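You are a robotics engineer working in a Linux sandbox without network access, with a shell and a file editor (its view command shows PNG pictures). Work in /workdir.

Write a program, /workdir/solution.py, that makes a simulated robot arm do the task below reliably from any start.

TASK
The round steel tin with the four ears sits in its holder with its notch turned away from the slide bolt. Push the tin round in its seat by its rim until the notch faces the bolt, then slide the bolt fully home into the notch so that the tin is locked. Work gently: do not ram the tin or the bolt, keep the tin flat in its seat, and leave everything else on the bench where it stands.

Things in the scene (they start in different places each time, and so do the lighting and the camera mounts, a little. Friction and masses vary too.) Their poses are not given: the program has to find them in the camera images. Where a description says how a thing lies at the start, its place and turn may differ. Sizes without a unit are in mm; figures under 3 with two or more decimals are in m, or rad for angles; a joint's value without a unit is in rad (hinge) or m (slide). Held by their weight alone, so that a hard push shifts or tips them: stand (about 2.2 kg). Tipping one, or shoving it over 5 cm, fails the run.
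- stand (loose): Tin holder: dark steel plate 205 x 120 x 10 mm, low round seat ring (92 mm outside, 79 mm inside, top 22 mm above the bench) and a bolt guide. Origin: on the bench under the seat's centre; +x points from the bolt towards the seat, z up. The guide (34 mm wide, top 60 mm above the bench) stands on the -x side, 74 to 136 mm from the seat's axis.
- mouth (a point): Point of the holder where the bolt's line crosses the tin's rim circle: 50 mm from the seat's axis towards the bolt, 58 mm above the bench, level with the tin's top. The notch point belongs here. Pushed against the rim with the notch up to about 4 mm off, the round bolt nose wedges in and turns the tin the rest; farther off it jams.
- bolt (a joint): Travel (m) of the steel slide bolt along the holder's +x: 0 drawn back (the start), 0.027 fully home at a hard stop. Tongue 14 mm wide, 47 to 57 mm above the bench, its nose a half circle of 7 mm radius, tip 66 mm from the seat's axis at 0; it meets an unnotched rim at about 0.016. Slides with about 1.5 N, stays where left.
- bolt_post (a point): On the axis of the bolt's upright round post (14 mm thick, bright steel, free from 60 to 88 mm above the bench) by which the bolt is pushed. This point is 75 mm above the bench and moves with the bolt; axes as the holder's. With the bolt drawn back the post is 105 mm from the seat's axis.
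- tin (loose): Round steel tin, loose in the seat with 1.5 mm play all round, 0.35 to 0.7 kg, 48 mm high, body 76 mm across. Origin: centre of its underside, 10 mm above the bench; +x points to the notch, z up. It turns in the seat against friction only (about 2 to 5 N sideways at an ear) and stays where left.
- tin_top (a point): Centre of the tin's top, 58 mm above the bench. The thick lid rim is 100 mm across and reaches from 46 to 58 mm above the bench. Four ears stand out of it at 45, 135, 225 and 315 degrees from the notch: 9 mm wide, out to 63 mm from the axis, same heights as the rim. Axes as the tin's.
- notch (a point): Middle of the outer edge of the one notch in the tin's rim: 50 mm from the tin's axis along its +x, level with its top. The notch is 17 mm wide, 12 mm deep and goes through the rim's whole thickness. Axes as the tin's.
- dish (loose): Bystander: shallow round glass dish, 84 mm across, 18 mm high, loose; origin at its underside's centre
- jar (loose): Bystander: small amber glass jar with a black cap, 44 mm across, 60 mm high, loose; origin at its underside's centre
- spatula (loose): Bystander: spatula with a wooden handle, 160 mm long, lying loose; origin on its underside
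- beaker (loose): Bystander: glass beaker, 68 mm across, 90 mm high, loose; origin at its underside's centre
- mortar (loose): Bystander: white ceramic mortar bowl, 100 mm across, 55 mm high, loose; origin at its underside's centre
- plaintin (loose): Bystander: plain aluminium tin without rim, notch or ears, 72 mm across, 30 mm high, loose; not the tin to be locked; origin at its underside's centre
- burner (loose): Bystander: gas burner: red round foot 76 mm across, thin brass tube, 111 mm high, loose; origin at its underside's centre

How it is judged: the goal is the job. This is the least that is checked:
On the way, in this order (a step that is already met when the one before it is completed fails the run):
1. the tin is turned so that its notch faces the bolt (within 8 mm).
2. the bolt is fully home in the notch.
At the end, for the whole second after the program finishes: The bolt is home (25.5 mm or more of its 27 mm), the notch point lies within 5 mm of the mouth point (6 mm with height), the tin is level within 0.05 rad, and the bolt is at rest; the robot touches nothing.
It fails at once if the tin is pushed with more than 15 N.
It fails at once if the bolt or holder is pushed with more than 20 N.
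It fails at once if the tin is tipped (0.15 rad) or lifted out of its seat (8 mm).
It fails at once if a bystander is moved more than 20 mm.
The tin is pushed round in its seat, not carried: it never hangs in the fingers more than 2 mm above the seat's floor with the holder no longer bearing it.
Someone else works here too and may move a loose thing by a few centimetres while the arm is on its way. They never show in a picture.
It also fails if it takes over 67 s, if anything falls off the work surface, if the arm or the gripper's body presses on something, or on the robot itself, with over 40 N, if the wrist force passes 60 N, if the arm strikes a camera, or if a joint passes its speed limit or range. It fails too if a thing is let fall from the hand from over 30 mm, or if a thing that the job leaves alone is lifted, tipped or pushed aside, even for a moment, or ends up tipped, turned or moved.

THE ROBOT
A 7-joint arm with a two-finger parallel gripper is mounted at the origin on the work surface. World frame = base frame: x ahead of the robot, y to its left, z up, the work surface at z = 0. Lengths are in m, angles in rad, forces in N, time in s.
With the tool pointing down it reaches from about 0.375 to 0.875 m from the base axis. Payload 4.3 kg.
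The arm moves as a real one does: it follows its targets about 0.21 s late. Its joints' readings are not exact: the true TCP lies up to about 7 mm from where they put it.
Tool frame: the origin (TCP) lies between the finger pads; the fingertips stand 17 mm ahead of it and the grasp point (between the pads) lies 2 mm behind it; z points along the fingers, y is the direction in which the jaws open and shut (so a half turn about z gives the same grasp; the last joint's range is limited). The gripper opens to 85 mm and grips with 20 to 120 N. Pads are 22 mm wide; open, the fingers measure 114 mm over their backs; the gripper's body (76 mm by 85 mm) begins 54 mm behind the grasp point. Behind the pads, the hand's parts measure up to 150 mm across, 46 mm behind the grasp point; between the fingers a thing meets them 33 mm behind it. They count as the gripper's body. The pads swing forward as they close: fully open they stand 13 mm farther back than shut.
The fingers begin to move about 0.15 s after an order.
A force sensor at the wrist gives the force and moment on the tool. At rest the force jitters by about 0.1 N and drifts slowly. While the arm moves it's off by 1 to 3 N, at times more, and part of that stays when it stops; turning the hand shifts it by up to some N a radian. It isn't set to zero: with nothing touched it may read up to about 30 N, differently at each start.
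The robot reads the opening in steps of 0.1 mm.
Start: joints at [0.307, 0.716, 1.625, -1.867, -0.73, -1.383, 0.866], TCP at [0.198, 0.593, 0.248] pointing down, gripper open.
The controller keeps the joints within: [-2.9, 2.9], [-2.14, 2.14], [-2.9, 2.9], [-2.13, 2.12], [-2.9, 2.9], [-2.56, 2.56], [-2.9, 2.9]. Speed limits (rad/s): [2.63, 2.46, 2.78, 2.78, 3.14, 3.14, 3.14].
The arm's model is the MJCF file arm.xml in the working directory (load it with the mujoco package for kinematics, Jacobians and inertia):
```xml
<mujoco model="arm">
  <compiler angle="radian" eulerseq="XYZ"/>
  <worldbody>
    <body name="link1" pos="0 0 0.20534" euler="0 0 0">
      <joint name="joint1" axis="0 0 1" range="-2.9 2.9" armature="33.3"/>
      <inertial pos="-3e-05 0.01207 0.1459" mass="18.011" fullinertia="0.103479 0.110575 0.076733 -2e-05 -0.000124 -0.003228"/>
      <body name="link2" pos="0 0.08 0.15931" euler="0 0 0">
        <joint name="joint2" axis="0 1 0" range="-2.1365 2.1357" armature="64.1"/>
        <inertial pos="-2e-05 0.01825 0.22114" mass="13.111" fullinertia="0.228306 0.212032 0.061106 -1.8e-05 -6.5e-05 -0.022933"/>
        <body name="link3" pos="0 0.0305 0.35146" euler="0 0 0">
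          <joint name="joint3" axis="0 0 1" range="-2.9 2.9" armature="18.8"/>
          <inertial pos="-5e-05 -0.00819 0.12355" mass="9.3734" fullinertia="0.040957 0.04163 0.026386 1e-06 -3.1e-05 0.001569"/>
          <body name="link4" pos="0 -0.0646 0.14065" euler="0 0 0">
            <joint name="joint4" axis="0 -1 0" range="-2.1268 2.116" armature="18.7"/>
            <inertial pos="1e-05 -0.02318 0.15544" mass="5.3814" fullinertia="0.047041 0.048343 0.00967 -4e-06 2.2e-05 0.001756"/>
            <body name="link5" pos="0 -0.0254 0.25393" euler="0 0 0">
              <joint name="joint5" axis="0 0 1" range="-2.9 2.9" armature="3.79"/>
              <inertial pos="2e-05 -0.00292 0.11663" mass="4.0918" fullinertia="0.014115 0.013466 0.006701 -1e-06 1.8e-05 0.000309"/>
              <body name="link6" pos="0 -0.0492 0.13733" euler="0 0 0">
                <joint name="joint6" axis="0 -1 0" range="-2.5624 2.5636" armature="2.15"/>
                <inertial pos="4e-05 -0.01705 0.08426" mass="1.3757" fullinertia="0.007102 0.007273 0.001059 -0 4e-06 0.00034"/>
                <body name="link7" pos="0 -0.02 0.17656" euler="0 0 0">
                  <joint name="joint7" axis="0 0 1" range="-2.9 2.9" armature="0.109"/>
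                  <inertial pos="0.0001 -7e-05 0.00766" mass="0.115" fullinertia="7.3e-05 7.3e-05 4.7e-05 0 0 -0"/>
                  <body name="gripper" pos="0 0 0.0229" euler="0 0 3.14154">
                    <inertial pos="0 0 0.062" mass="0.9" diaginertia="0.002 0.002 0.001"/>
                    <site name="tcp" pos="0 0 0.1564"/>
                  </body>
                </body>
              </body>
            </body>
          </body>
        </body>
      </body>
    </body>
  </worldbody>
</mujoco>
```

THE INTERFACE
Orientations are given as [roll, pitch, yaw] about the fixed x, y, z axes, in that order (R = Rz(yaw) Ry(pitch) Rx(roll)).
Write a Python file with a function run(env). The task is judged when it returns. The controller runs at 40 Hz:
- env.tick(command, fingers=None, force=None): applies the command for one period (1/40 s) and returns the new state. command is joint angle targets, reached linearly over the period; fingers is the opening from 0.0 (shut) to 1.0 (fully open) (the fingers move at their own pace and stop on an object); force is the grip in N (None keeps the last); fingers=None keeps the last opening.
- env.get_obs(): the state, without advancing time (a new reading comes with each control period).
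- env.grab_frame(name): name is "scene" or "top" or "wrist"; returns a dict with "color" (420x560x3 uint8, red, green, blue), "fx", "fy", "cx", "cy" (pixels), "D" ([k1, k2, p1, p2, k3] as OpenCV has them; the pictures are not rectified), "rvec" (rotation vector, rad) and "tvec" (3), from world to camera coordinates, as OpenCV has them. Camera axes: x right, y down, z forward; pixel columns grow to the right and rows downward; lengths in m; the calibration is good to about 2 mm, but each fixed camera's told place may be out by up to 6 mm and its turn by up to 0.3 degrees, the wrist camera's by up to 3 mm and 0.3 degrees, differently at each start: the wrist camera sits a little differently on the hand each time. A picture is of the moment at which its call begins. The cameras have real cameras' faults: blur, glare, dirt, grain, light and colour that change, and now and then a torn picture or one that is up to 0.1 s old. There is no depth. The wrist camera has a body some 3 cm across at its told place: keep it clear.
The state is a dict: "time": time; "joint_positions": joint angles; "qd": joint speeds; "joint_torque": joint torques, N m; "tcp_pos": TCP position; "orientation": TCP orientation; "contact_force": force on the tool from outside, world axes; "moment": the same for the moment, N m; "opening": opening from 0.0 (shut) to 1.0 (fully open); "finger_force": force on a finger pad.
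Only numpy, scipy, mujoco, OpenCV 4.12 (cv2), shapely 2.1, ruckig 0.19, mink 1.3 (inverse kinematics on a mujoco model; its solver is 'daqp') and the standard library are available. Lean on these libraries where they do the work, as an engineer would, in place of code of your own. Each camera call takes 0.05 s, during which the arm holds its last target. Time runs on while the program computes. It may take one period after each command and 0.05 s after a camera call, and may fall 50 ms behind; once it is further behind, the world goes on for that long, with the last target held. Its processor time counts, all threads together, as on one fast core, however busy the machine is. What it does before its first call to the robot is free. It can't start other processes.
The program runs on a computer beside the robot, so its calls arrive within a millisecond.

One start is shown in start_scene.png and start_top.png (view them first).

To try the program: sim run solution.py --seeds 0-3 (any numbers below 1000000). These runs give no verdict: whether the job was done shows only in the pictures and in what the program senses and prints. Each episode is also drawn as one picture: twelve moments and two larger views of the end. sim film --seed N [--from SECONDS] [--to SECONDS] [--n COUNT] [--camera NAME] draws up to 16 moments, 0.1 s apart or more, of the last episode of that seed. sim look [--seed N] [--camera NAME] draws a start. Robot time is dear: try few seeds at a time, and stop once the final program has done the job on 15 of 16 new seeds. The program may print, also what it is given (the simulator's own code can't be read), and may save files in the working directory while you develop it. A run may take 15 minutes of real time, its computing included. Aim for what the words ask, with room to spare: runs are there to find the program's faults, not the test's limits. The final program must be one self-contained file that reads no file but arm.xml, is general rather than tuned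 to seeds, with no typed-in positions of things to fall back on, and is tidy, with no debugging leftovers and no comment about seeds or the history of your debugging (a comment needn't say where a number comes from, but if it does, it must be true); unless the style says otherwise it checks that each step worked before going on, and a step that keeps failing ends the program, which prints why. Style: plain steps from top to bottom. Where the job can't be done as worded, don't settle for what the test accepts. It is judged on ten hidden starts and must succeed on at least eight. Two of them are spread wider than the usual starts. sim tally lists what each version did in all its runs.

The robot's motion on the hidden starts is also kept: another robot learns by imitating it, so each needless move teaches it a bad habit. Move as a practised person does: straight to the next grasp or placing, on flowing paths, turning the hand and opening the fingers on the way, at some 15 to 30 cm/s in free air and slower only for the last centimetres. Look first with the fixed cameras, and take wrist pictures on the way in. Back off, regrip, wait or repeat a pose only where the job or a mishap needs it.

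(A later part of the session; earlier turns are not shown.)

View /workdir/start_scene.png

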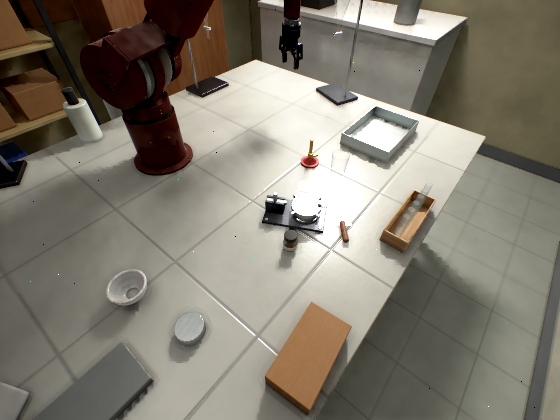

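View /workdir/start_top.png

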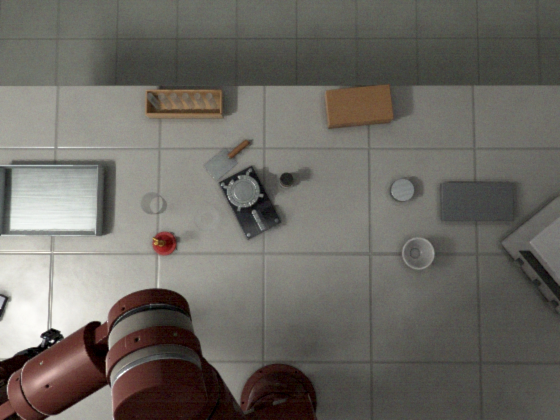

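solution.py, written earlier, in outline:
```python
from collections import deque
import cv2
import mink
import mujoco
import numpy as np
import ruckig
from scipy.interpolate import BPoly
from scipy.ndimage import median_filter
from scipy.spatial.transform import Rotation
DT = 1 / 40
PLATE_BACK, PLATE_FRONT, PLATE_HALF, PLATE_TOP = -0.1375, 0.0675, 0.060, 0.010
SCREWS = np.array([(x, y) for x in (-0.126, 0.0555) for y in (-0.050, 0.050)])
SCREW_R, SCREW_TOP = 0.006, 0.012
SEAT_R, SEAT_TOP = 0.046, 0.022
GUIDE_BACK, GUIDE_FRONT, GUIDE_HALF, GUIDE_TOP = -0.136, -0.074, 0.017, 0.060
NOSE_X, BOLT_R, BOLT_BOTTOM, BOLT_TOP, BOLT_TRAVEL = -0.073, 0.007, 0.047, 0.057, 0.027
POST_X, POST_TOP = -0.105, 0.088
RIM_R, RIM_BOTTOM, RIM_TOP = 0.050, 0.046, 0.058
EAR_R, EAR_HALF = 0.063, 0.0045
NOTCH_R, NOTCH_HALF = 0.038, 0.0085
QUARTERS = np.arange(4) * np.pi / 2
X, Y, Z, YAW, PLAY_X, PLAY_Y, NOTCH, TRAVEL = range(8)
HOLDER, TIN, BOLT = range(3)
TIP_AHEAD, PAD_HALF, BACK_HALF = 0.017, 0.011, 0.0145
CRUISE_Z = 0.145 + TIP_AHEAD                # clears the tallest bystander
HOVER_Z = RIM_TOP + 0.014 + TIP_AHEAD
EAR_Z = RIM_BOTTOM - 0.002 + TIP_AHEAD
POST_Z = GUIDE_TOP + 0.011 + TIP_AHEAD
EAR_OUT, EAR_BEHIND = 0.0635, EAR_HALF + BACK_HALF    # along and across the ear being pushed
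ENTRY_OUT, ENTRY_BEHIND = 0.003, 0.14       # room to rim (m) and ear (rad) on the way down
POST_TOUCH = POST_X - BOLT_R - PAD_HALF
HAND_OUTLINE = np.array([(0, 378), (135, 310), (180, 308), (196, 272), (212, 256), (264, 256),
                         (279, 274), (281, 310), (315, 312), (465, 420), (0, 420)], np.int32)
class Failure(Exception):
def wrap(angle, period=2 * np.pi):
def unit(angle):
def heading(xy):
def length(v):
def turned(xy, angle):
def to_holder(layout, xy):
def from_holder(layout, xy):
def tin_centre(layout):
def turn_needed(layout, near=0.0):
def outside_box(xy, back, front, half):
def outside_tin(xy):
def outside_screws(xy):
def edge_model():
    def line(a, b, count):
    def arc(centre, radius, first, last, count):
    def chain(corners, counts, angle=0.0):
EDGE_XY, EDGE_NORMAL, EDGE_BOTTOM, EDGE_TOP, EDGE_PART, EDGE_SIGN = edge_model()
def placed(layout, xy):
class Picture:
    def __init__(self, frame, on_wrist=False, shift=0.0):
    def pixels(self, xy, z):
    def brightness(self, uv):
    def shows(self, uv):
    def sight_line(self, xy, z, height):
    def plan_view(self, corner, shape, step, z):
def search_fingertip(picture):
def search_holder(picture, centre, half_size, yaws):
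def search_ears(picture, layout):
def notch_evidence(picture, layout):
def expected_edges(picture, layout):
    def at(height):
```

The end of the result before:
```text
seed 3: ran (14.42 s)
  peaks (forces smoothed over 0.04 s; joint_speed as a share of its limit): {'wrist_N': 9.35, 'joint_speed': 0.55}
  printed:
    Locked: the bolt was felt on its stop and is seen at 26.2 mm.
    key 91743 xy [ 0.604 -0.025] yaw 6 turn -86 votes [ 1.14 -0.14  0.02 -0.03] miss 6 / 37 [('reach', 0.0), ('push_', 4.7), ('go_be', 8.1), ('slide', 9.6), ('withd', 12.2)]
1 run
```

```bash
cd /workdir; python show.py 91743; ls -t pics | head -2
```

View /workdir/m0.png

View /workdir/m.png

```text
top [604.2 -24.8   0.    5.6   0.1   0.5 272.    0. ] shift [919.2   0.2  -2.8   0. ]
2.55 reach 0 q0.00 [606.8 -23.7   1.1   6.1   0.    0.  272.    0. ] turn -86.0 cpu 20 tcp [-58.3 188.9] r 197.7 [ 1.1 -0.1  0.  -0. ]
2.80 reach 0 q0.44 [605.6 -25.9  -1.6   6.1  -0.3  -0.2 271.7   0. ] turn -85.8 cpu 19 tcp [-22.3 129.3] r 131.2 [ 1.1 -0.1  0.  -0. ]
3.05 reach 0 q0.38 [604.3 -27.4  -2.9   5.8  -0.7  -0.1 270.1   0. ] turn -84.3 cpu 16 tcp [13.2 74. ] r 75.3 [ 1.1 -0.1  0.  -0. ]
3.30 reach 1 q0.73 [603.2 -27.5  -2.2   5.6  -0.1   1.  272.   -0.5] turn -85.3 cpu 4 tcp [48.7 17.9] r 51.6 [ 1.1 -0.1  0.  -0. ]
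3.55 reach 1 q0.84 [602.5 -27.1  -2.1   5.6   0.    1.  272.4  -1. ] turn -85.6 cpu 8 tcp [ 61.2 -20.8] r 64.8 [ 1.1 -0.2 -0.  -0.1]
3.80 reach 1 q0.80 [602.1 -27.1  -1.8   5.5   0.2   1.1 272.4  -0.8] turn -85.7 cpu 4 tcp [ 66.  -28.7] r 72.2 [ 1.2 -0.3 -0.1 -0.2]
4.05 reach 1 q0.74 [601.7 -27.   -1.3   5.3   0.4   1.4 272.3  -0.1] turn -85.5 cpu 4 tcp [ 62.9 -28.4] r 69.1 [ 1.3 -0.4 -0.2 -0.3]
4.30 reach 1 q0.68 [601.5 -27.1  -1.2   5.2   0.6   1.4 272.5   0.2] turn -85.7 cpu 8 tcp [ 63.8 -28.5] r 69.8 [ 1.3 -0.4 -0.3 -0.3]
4.55 reach 1 q0.56 [601.2 -27.2  -0.8   4.9   0.8   1.5 272.5   1.8] turn -86.0 cpu 16 tcp [ 65.2 -28.1] r 70.7 [ 1.3 -0.5 -0.4 -0.4]
4.80 push_ 0 q0.54 [602.  -27.8  -1.7   5.8  -0.6   2.6 272.7  -1.1] turn -83.9 cpu 20 tcp [ 61.8 -28.2] r 69.4 
5.05 push_ 0 q0.44 [601.1 -27.1  -0.7   4.9   0.9   1.6 272.5   2. ] turn -85.8 cpu 16 tcp [ 63.2 -27.2] r 68.5 
5.30 push_ 0 q0.50 [601.2 -27.3  -0.6   4.9   0.8   2.  273.4   1.9] turn -86.3 cpu 16 tcp [ 59.  -26.4] r 64.6 
5.55 push_ 1 q0.64 [601.7 -26.7  -0.7   5.2   0.4   1.5 272.5   1.6] turn -85.6 cpu 7 tcp [ 57.1 -32. ] r 65.7 
5.80 push_ 1 q0.66 [601.8 -26.8  -0.3   5.3   0.1   0.7 266.1   1.6] turn -80.1 cpu 4 tcp [ 51.1 -41.4] r 66.1 
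6.05 push_ 1 q0.70 [602.3 -26.4  -0.6   5.5  -0.3   0.5 253.2   1.6] turn -67.1 cpu 4 tcp [ 40.  -51.7] r 66.0 
6.30 push_ 1 q0.75 [602.8 -25.9  -0.7   5.4  -0.6   0.3 239.9   1.6] turn -54.1 cpu 7 tcp [ 26.8 -59.6] r 65.9 
6.55 push_ 1 q0.71 [603.4 -25.7  -1.3   5.9  -0.5  -0.  226.2  -0.7] turn -40.3 cpu 4 tcp [ 11.2 -64.9] r 66.0 
6.80 push_ 1 q0.72 [603.8 -25.3  -1.1   6.   -0.5  -0.6 213.2  -2.6] turn -27.8 cpu 7 tcp [ -4.  -66.5] r 66.1 
7.05 push_ 1 q0.75 [604.1 -25.6  -1.    6.1  -0.6  -0.4 200.2  -2.5] turn -14.4 cpu 6 tcp [-18.7 -64. ] r 66.2 
7.30 push_ 1 q0.58 [604.1 -25.3  -0.4   5.9  -0.4  -0.5 192.8   1.8] turn -7.4 cpu 16 tcp [-27.5 -62.9] r 68.0 
7.55 push_ 1 q0.60 [604.1 -25.2  -0.1   5.9  -0.3  -0.6 190.7   2.2] turn -5.4 cpu 7 tcp [-30.4 -62.4] r 68.8 
7.80 push_ 1 q0.56 [604.1 -25.   -0.2   6.   -0.4  -0.4 188.6   2.8] turn -3.0 cpu 19 tcp [-32.4 -60.6] r 68.2 
8.05 push_ 1 q0.60 [604.1 -25.4  -0.3   6.4  -0.3   0.8 186.5   2.4] turn 0.9 cpu 7 tcp [-34. -57.] r 66.9 
8.93 go_be 1 q0.69 [604.5 -26.1  -1.6   6.2  -1.2   1.  186.5   3.7] turn 1.0 cpu 4 tcp [-56.2 -63.1] r 84.6 
9.12 go_be 1 q0.86 [605.6 -25.9  -1.    6.2  -1.5   1.  186.1   1.5] turn 1.4 cpu 4 tcp [-93.1 -54.2] r 107.1 
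9.32 go_be 1 q0.86 [605.3 -25.7  -1.9   6.   -1.3   1.1 186.1   1. ] turn 1.4 cpu 4 tcp [-122.7  -34.4] r 126.7 
9.53 go_be 1 q0.79 [605.6 -25.7  -2.2   5.9  -1.    1.  186.    0.5] turn 1.2 cpu 7 tcp [-136.   -12.2] r 135.7 
9.72 slide 1 q0.67 [605.7 -25.9  -2.5   5.9  -0.8   0.9 185.9   0.1] turn 1.1 cpu 4 tcp [-134.3   -1.7] r 133.5 
9.93 slide 1 q0.68 [605.8 -25.9  -2.3   5.9  -1.    0.9 185.9   0. ] turn 1.1 cpu 7 tcp [-129.5    0.8] r 128.6 
10.12 slide 1 q0.68 [605.7 -26.1  -2.2   5.9  -1.    1.  185.9   3.5] turn 1.2 cpu 4 tcp [-121.6    1.5] r 120.7 
10.32 slide 1 q0.77 [605.6 -26.2  -2.4   5.9  -1.    0.9 185.8   6.8] turn 1.2 cpu 7 tcp [-118.4    1.5] r 117.5 
10.53 slide 1 q0.71 [605.7 -26.3  -2.2   5.9  -1.1   1.  185.8  11.4] turn 1.3 cpu 4 tcp [-113.9    1.2] r 112.9 
10.72 slide 1 q0.73 [605.7 -26.3  -2.1   5.9  -1.1   0.9 185.7  16.5] turn 1.4 cpu 6 tcp [-108.7    0.9] r 107.7 
12.62 withd 1 q0.73 [605.4 -26.3  -2.8   6.   -1.    0.8 186.5  27.2] turn 0.6 cpu 7 tcp [-101.9    0.4] r 101.0 
12.78 withd 1 q0.75 [605.4 -26.3  -3.    5.9  -1.    0.9 186.4  26.3] turn 0.6 cpu 4 tcp [-111.3    0.4] r 110.5 
12.93 withd 1 q0.78 [605.5 -26.3  -3.1   5.9  -0.7   0.7 186.1  26.2] turn 0.8 cpu 8 tcp [-116.4    0.1] r 115.8 
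13.07 withd 1 q0.85 [605.6 -26.3  -2.9   6.   -0.7   0.7 186.   26.2] turn 0.9 cpu 4 tcp [-115.7   -0.2] r 115.1 
film_7_3.png
film_6_3.png
```

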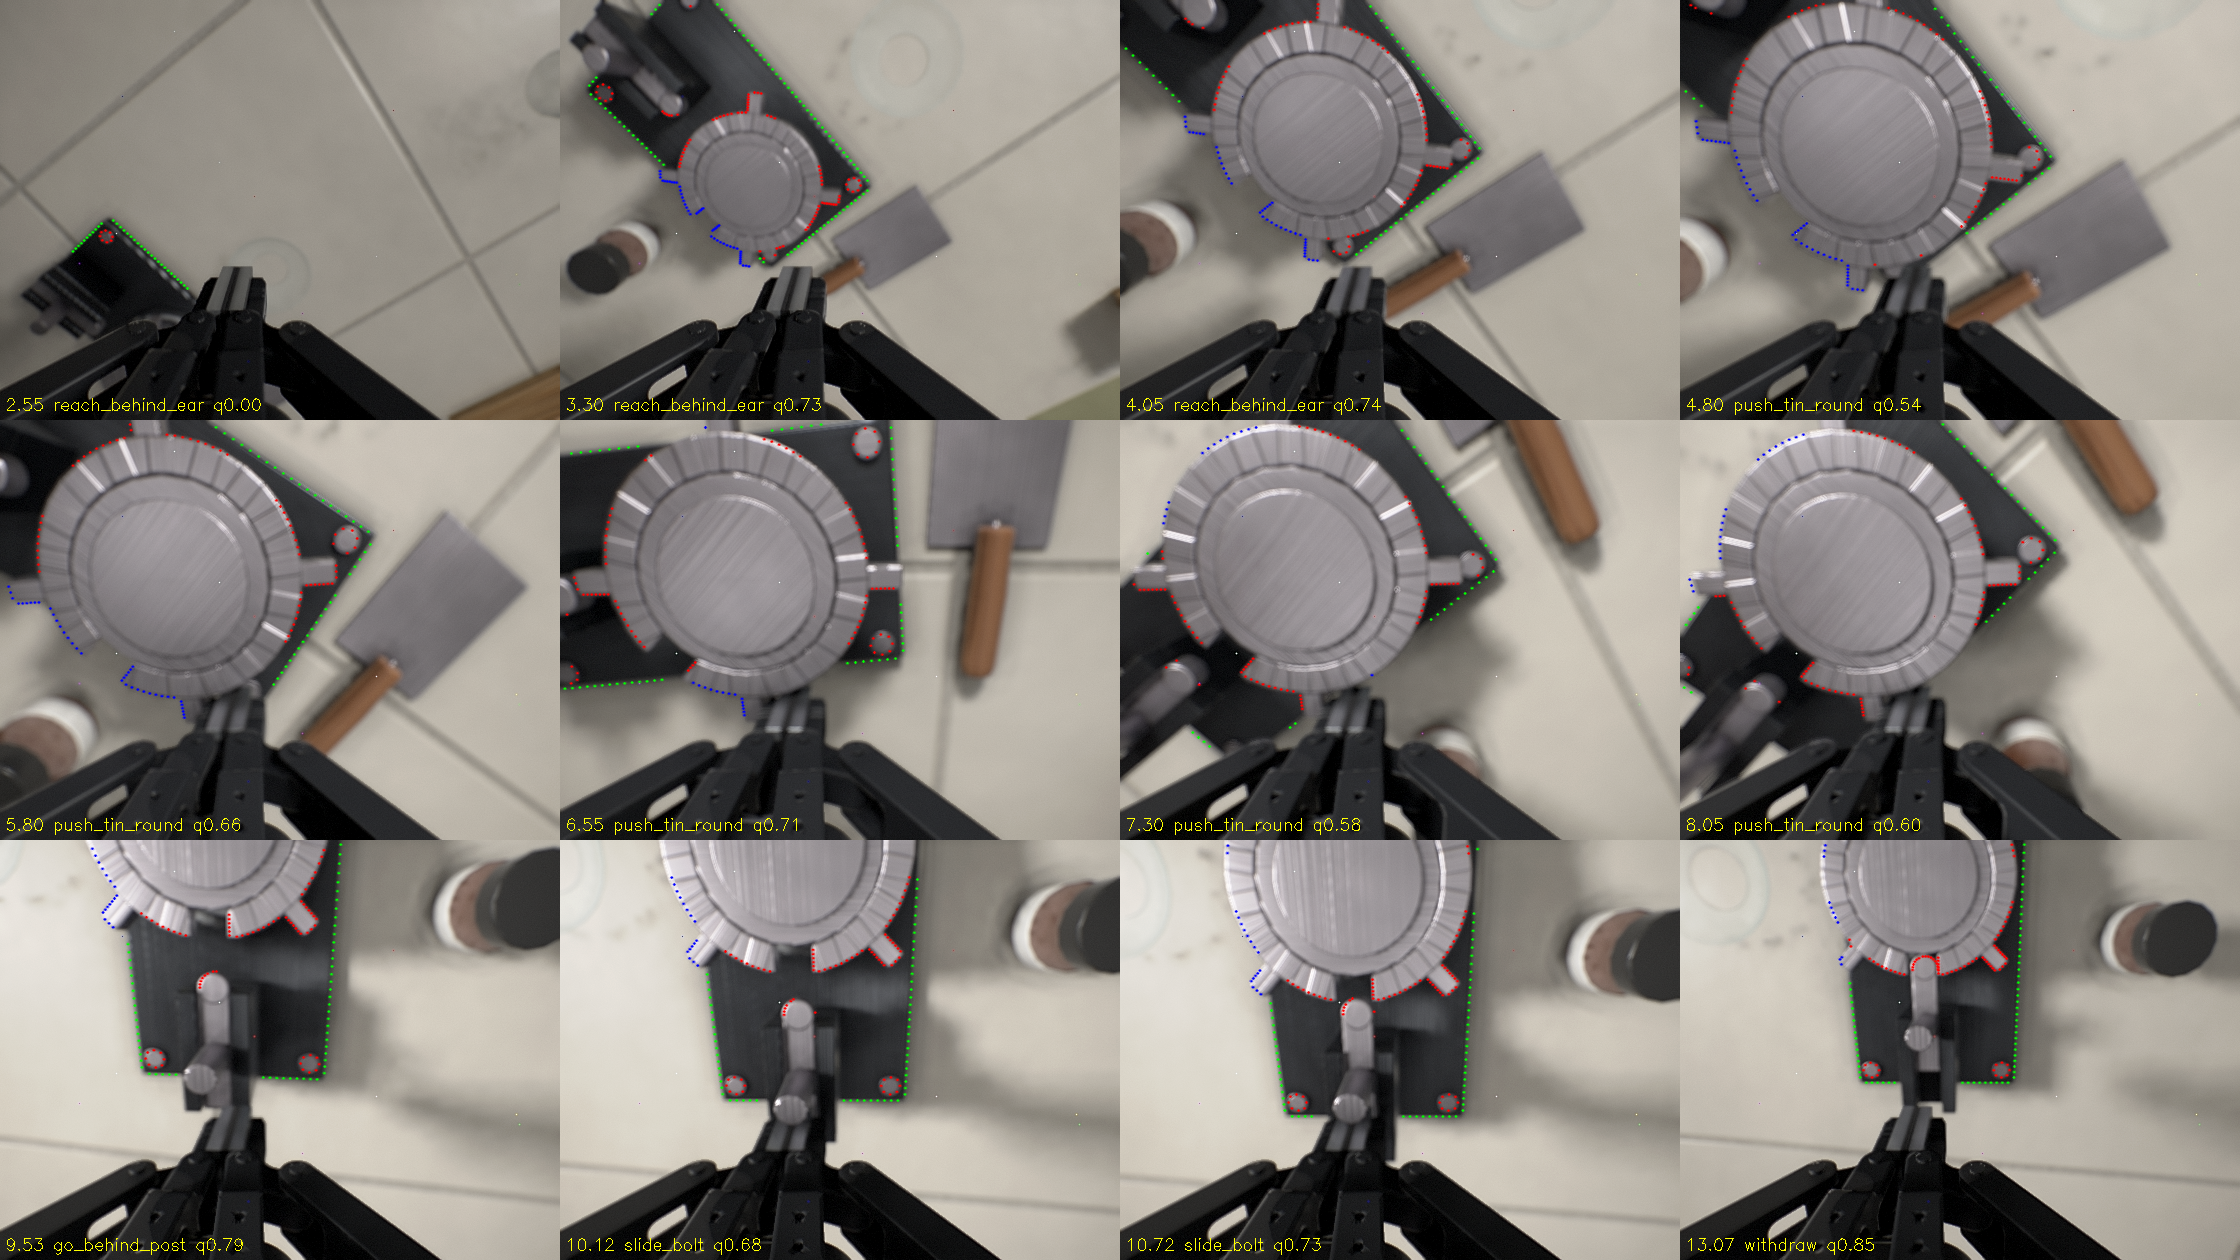

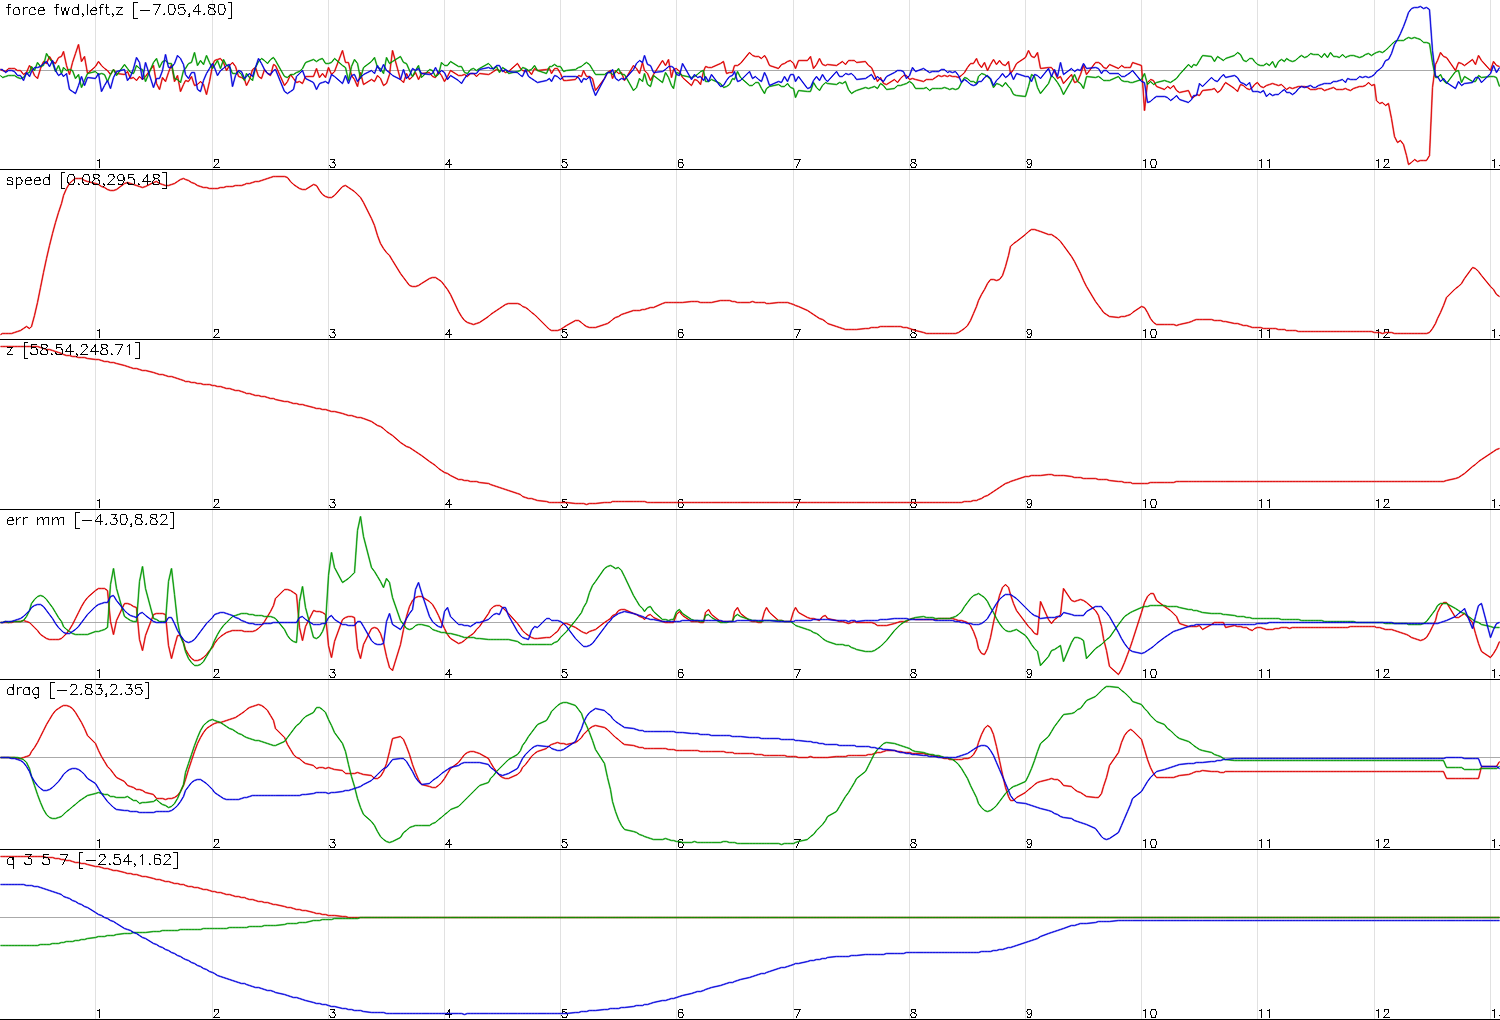

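```bash
cd /workdir; cat > idn.py <<'E'
import cv2,numpy as np,pickle,glob,mujoco,mink
from scipy.optimize import least_squares
from scipy.signal import lfilter
from multiprocessing import Pool
np.set_printoptions(precision=4,suppress=True,linewidth=170)
m=mujoco.MjModel.from_xml_path('arm.xml');c=mink.Configuration(m)
T=mink.FrameTask('tcp','site',1,1);P=mink.PostureTask(m,np.array([0,0,.3,0,0,0,0]))
logs=[pickle.load(open(p,'rb'))['log'] for p in sorted(glob.glob('data/p_*'))]
logs.append([(p+np.r_[d,0,0],o) for p,d,o in pickle.load(open('data/r_91743.pkl','rb'))['ticks']])
data=[]
for log in logs:
    c.update(log[0][1]['joint_positions']);C=[]
    for p,o in log:
        T.set_target(mink.SE3.from_rotation_and_translation(mink.SO3.from_rpy_radians(np.pi,0,p[3]),p[:3]));P.set_target(np.ones(7)*p[4])
        for _ in range(2):c.integrate_inplace(mink.solve_ik(c,[T,P],1,'daqp',1e-6),1)
        C.append(c.q.copy())
    data.append((np.array(C),np.array([o['time'] for p,o in log]),np.array([o['joint_positions'] for p,o in log])))
def fit(a):
    j,k=a;C,t,Q=data[k];h=.005;tt=np.arange(t[0],t[-1]+h,h);t2=np.ravel(np.c_[t[:-1],t[1:]-.0249]);C2=np.repeat(C[:-1],2,0)
    def mod(x):
        d,ta,tau,F,slow,I=abs(x);u=np.interp(tt-d,t2,C2[:,j])-C[0,j];a=np.exp(-h/ta);u=lfilter([1-a],[1,-a],u);q=v=0.;o=[]
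        for w in u.tolist():
            e=w-q+I*v/h;D=tau+I/h+h;v=e/(D+slow)
            if abs(v*slow)>F:v=(e-(F if v>0 else -F))/D
            q+=v*h;o.append(q)
        return np.interp(t,tt,o)+C[0,j]
    r=least_squares(lambda x:(mod(x)-Q[:,j])*1e3,[.05,.06,.1,.004,.3,.002],x_scale=[.01,.01,.01,.001,.1,.001],loss='soft_l1',max_nfev=40)
    return j,k,abs(r.x),round(abs(r.x[:3]).sum(),3),r.fun.std().round(2)
for r in Pool(4).map(fit,[(j,k) for j in range(7) for k in range(5)]):print(*r)
E
OMP_NUM_THREADS=1 python idn.py
cat > t3.py <<'E'
import pickle
from solution import *
np.set_printoptions(precision=1,suppress=True,linewidth=190)
D=pickle.load(open('data/r_91743.pkl','rb'));out=[]
for i in (4,8,11,14,17,21):
    l=D['looks'][i];p=Picture(l['frame'],True,l['shift'][1:]);L=l['L']
    r=np.arange(.03,.068,.0002);a=L[NOTCH]+np.radians(np.arange(-20,340,.25))
    im=p.brightness(p.pixels(tin_centre(L)+r[:,None,None]*unit(a),L[Z]+RIM_TOP));im=np.dstack([im]*3)*1.3;im[100,::6]=im[165,::6]=(0,0,255)
    out.append(im)
cv2.imwrite('m.png',np.vstack(out).clip(0,255).astype(np.uint8))
E
python t3.py
```

View /workdir/m.png

```text
0 0 [0.0686 0.0464 0.0726 0.0029 0.0706 0.003 ] 0.188 1.38
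0 1 [0.1125 0.0483 0.0354 0.0018 0.604  0.0019] 0.196 1.79
0 2 [0.089  0.079  0.029  0.0008 0.2997 0.0021] 0.197 1.51
0 3 [0.125  0.001  0.0395 0.0064 0.2489 0.0041] 0.165 2.06
0 4 [0.078  0.0022 0.1201 0.0043 0.2214 0.0067] 0.2 1.17
1 0 [  0.0287   0.107    0.0611   0.0015 176.7701   0.0073] 0.197 3.76
1 1 [  0.0329   0.1131   0.0514   0.0016 529.8869   0.0072] 0.197 3.89
1 2 [0.0275 0.1099 0.0589 0.0016 1.3303 0.0074] 0.196 3.85
1 3 [0.0357 0.1295 0.0426 0.0011 6.1    0.0073] 0.208 3.51
1 4 [0.0992 0.0002 0.0795 0.0138 0.0376 0.0059] 0.179 2.0
2 0 [0.0431 0.1161 0.045  0.0008 0.1918 0.0042] 0.204 0.52
2 1 [0.0422 0.1165 0.0452 0.0007 0.1871 0.0042] 0.204 0.6
2 2 [0.0419 0.1169 0.0447 0.0007 0.1866 0.0043] 0.204 0.62
2 3 [0.0418 0.1172 0.044  0.0005 0.1835 0.0043] 0.203 0.67
2 4 [0.0508 0.1061 0.0492 0.0036 0.1611 0.0033] 0.206 0.11
3 0 [0.1271 0.0014 0.0814 0.     0.1974 0.    ] 0.21 3.03
3 1 [0.1252 0.0025 0.0836 0.     0.3274 0.    ] 0.211 3.27
3 2 [0.1084 0.0315 0.0757 0.     0.4883 0.    ] 0.216 2.79
3 3 [0.0585 0.0631 0.1001 0.     0.2516 0.0024] 0.222 2.9
3 4 [0.084  0.0924 0.0428 0.0001 2.1163 0.0017] 0.219 1.85
4 0 [0.0751 0.0256 0.1053 0.     0.2721 0.0008] 0.206 0.39
4 1 [0.0773 0.016  0.1124 0.     0.5175 0.0014] 0.206 0.39
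4 2 [0.077  0.0167 0.1117 0.0001 0.6059 0.0014] 0.205 0.39
4 3 [0.0741 0.0199 0.1106 0.0002 0.2215 0.0015] 0.205 0.38
4 4 [0.0699 0.0486 0.0877 0.003  0.1469 0.    ] 0.206 0.2
5 0 [0.0671 0.0935 0.0423 0.0009 0.1538 0.    ] 0.203 2.15
5 1 [0.0854 0.0178 0.1007 0.0006 0.0168 0.    ] 0.204 2.28
5 2 [0.0549 0.0522 0.096  0.0008 0.0133 0.0009] 0.203 2.16
5 3 [0.0797 0.0268 0.0962 0.0008 0.0246 0.    ] 0.203 2.43
5 4 [0.0844 0.0111 0.1173 0.0001 0.3282 0.0008] 0.213 2.05
6 0 [0.0563 0.0376 0.1124 0.0001 0.2365 0.    ] 0.206 0.57
6 1 [0.0497 0.047  0.1093 0.     0.2388 0.0001] 0.206 0.6
6 2 [0.0565 0.0373 0.1126 0.     0.2502 0.    ] 0.206 0.59
6 3 [0.0423 0.0576 0.1056 0.     0.2168 0.0003] 0.206 0.69
6 4 [0.0483 0.0492 0.1076 0.     0.2577 0.    ] 0.205 0.54
```

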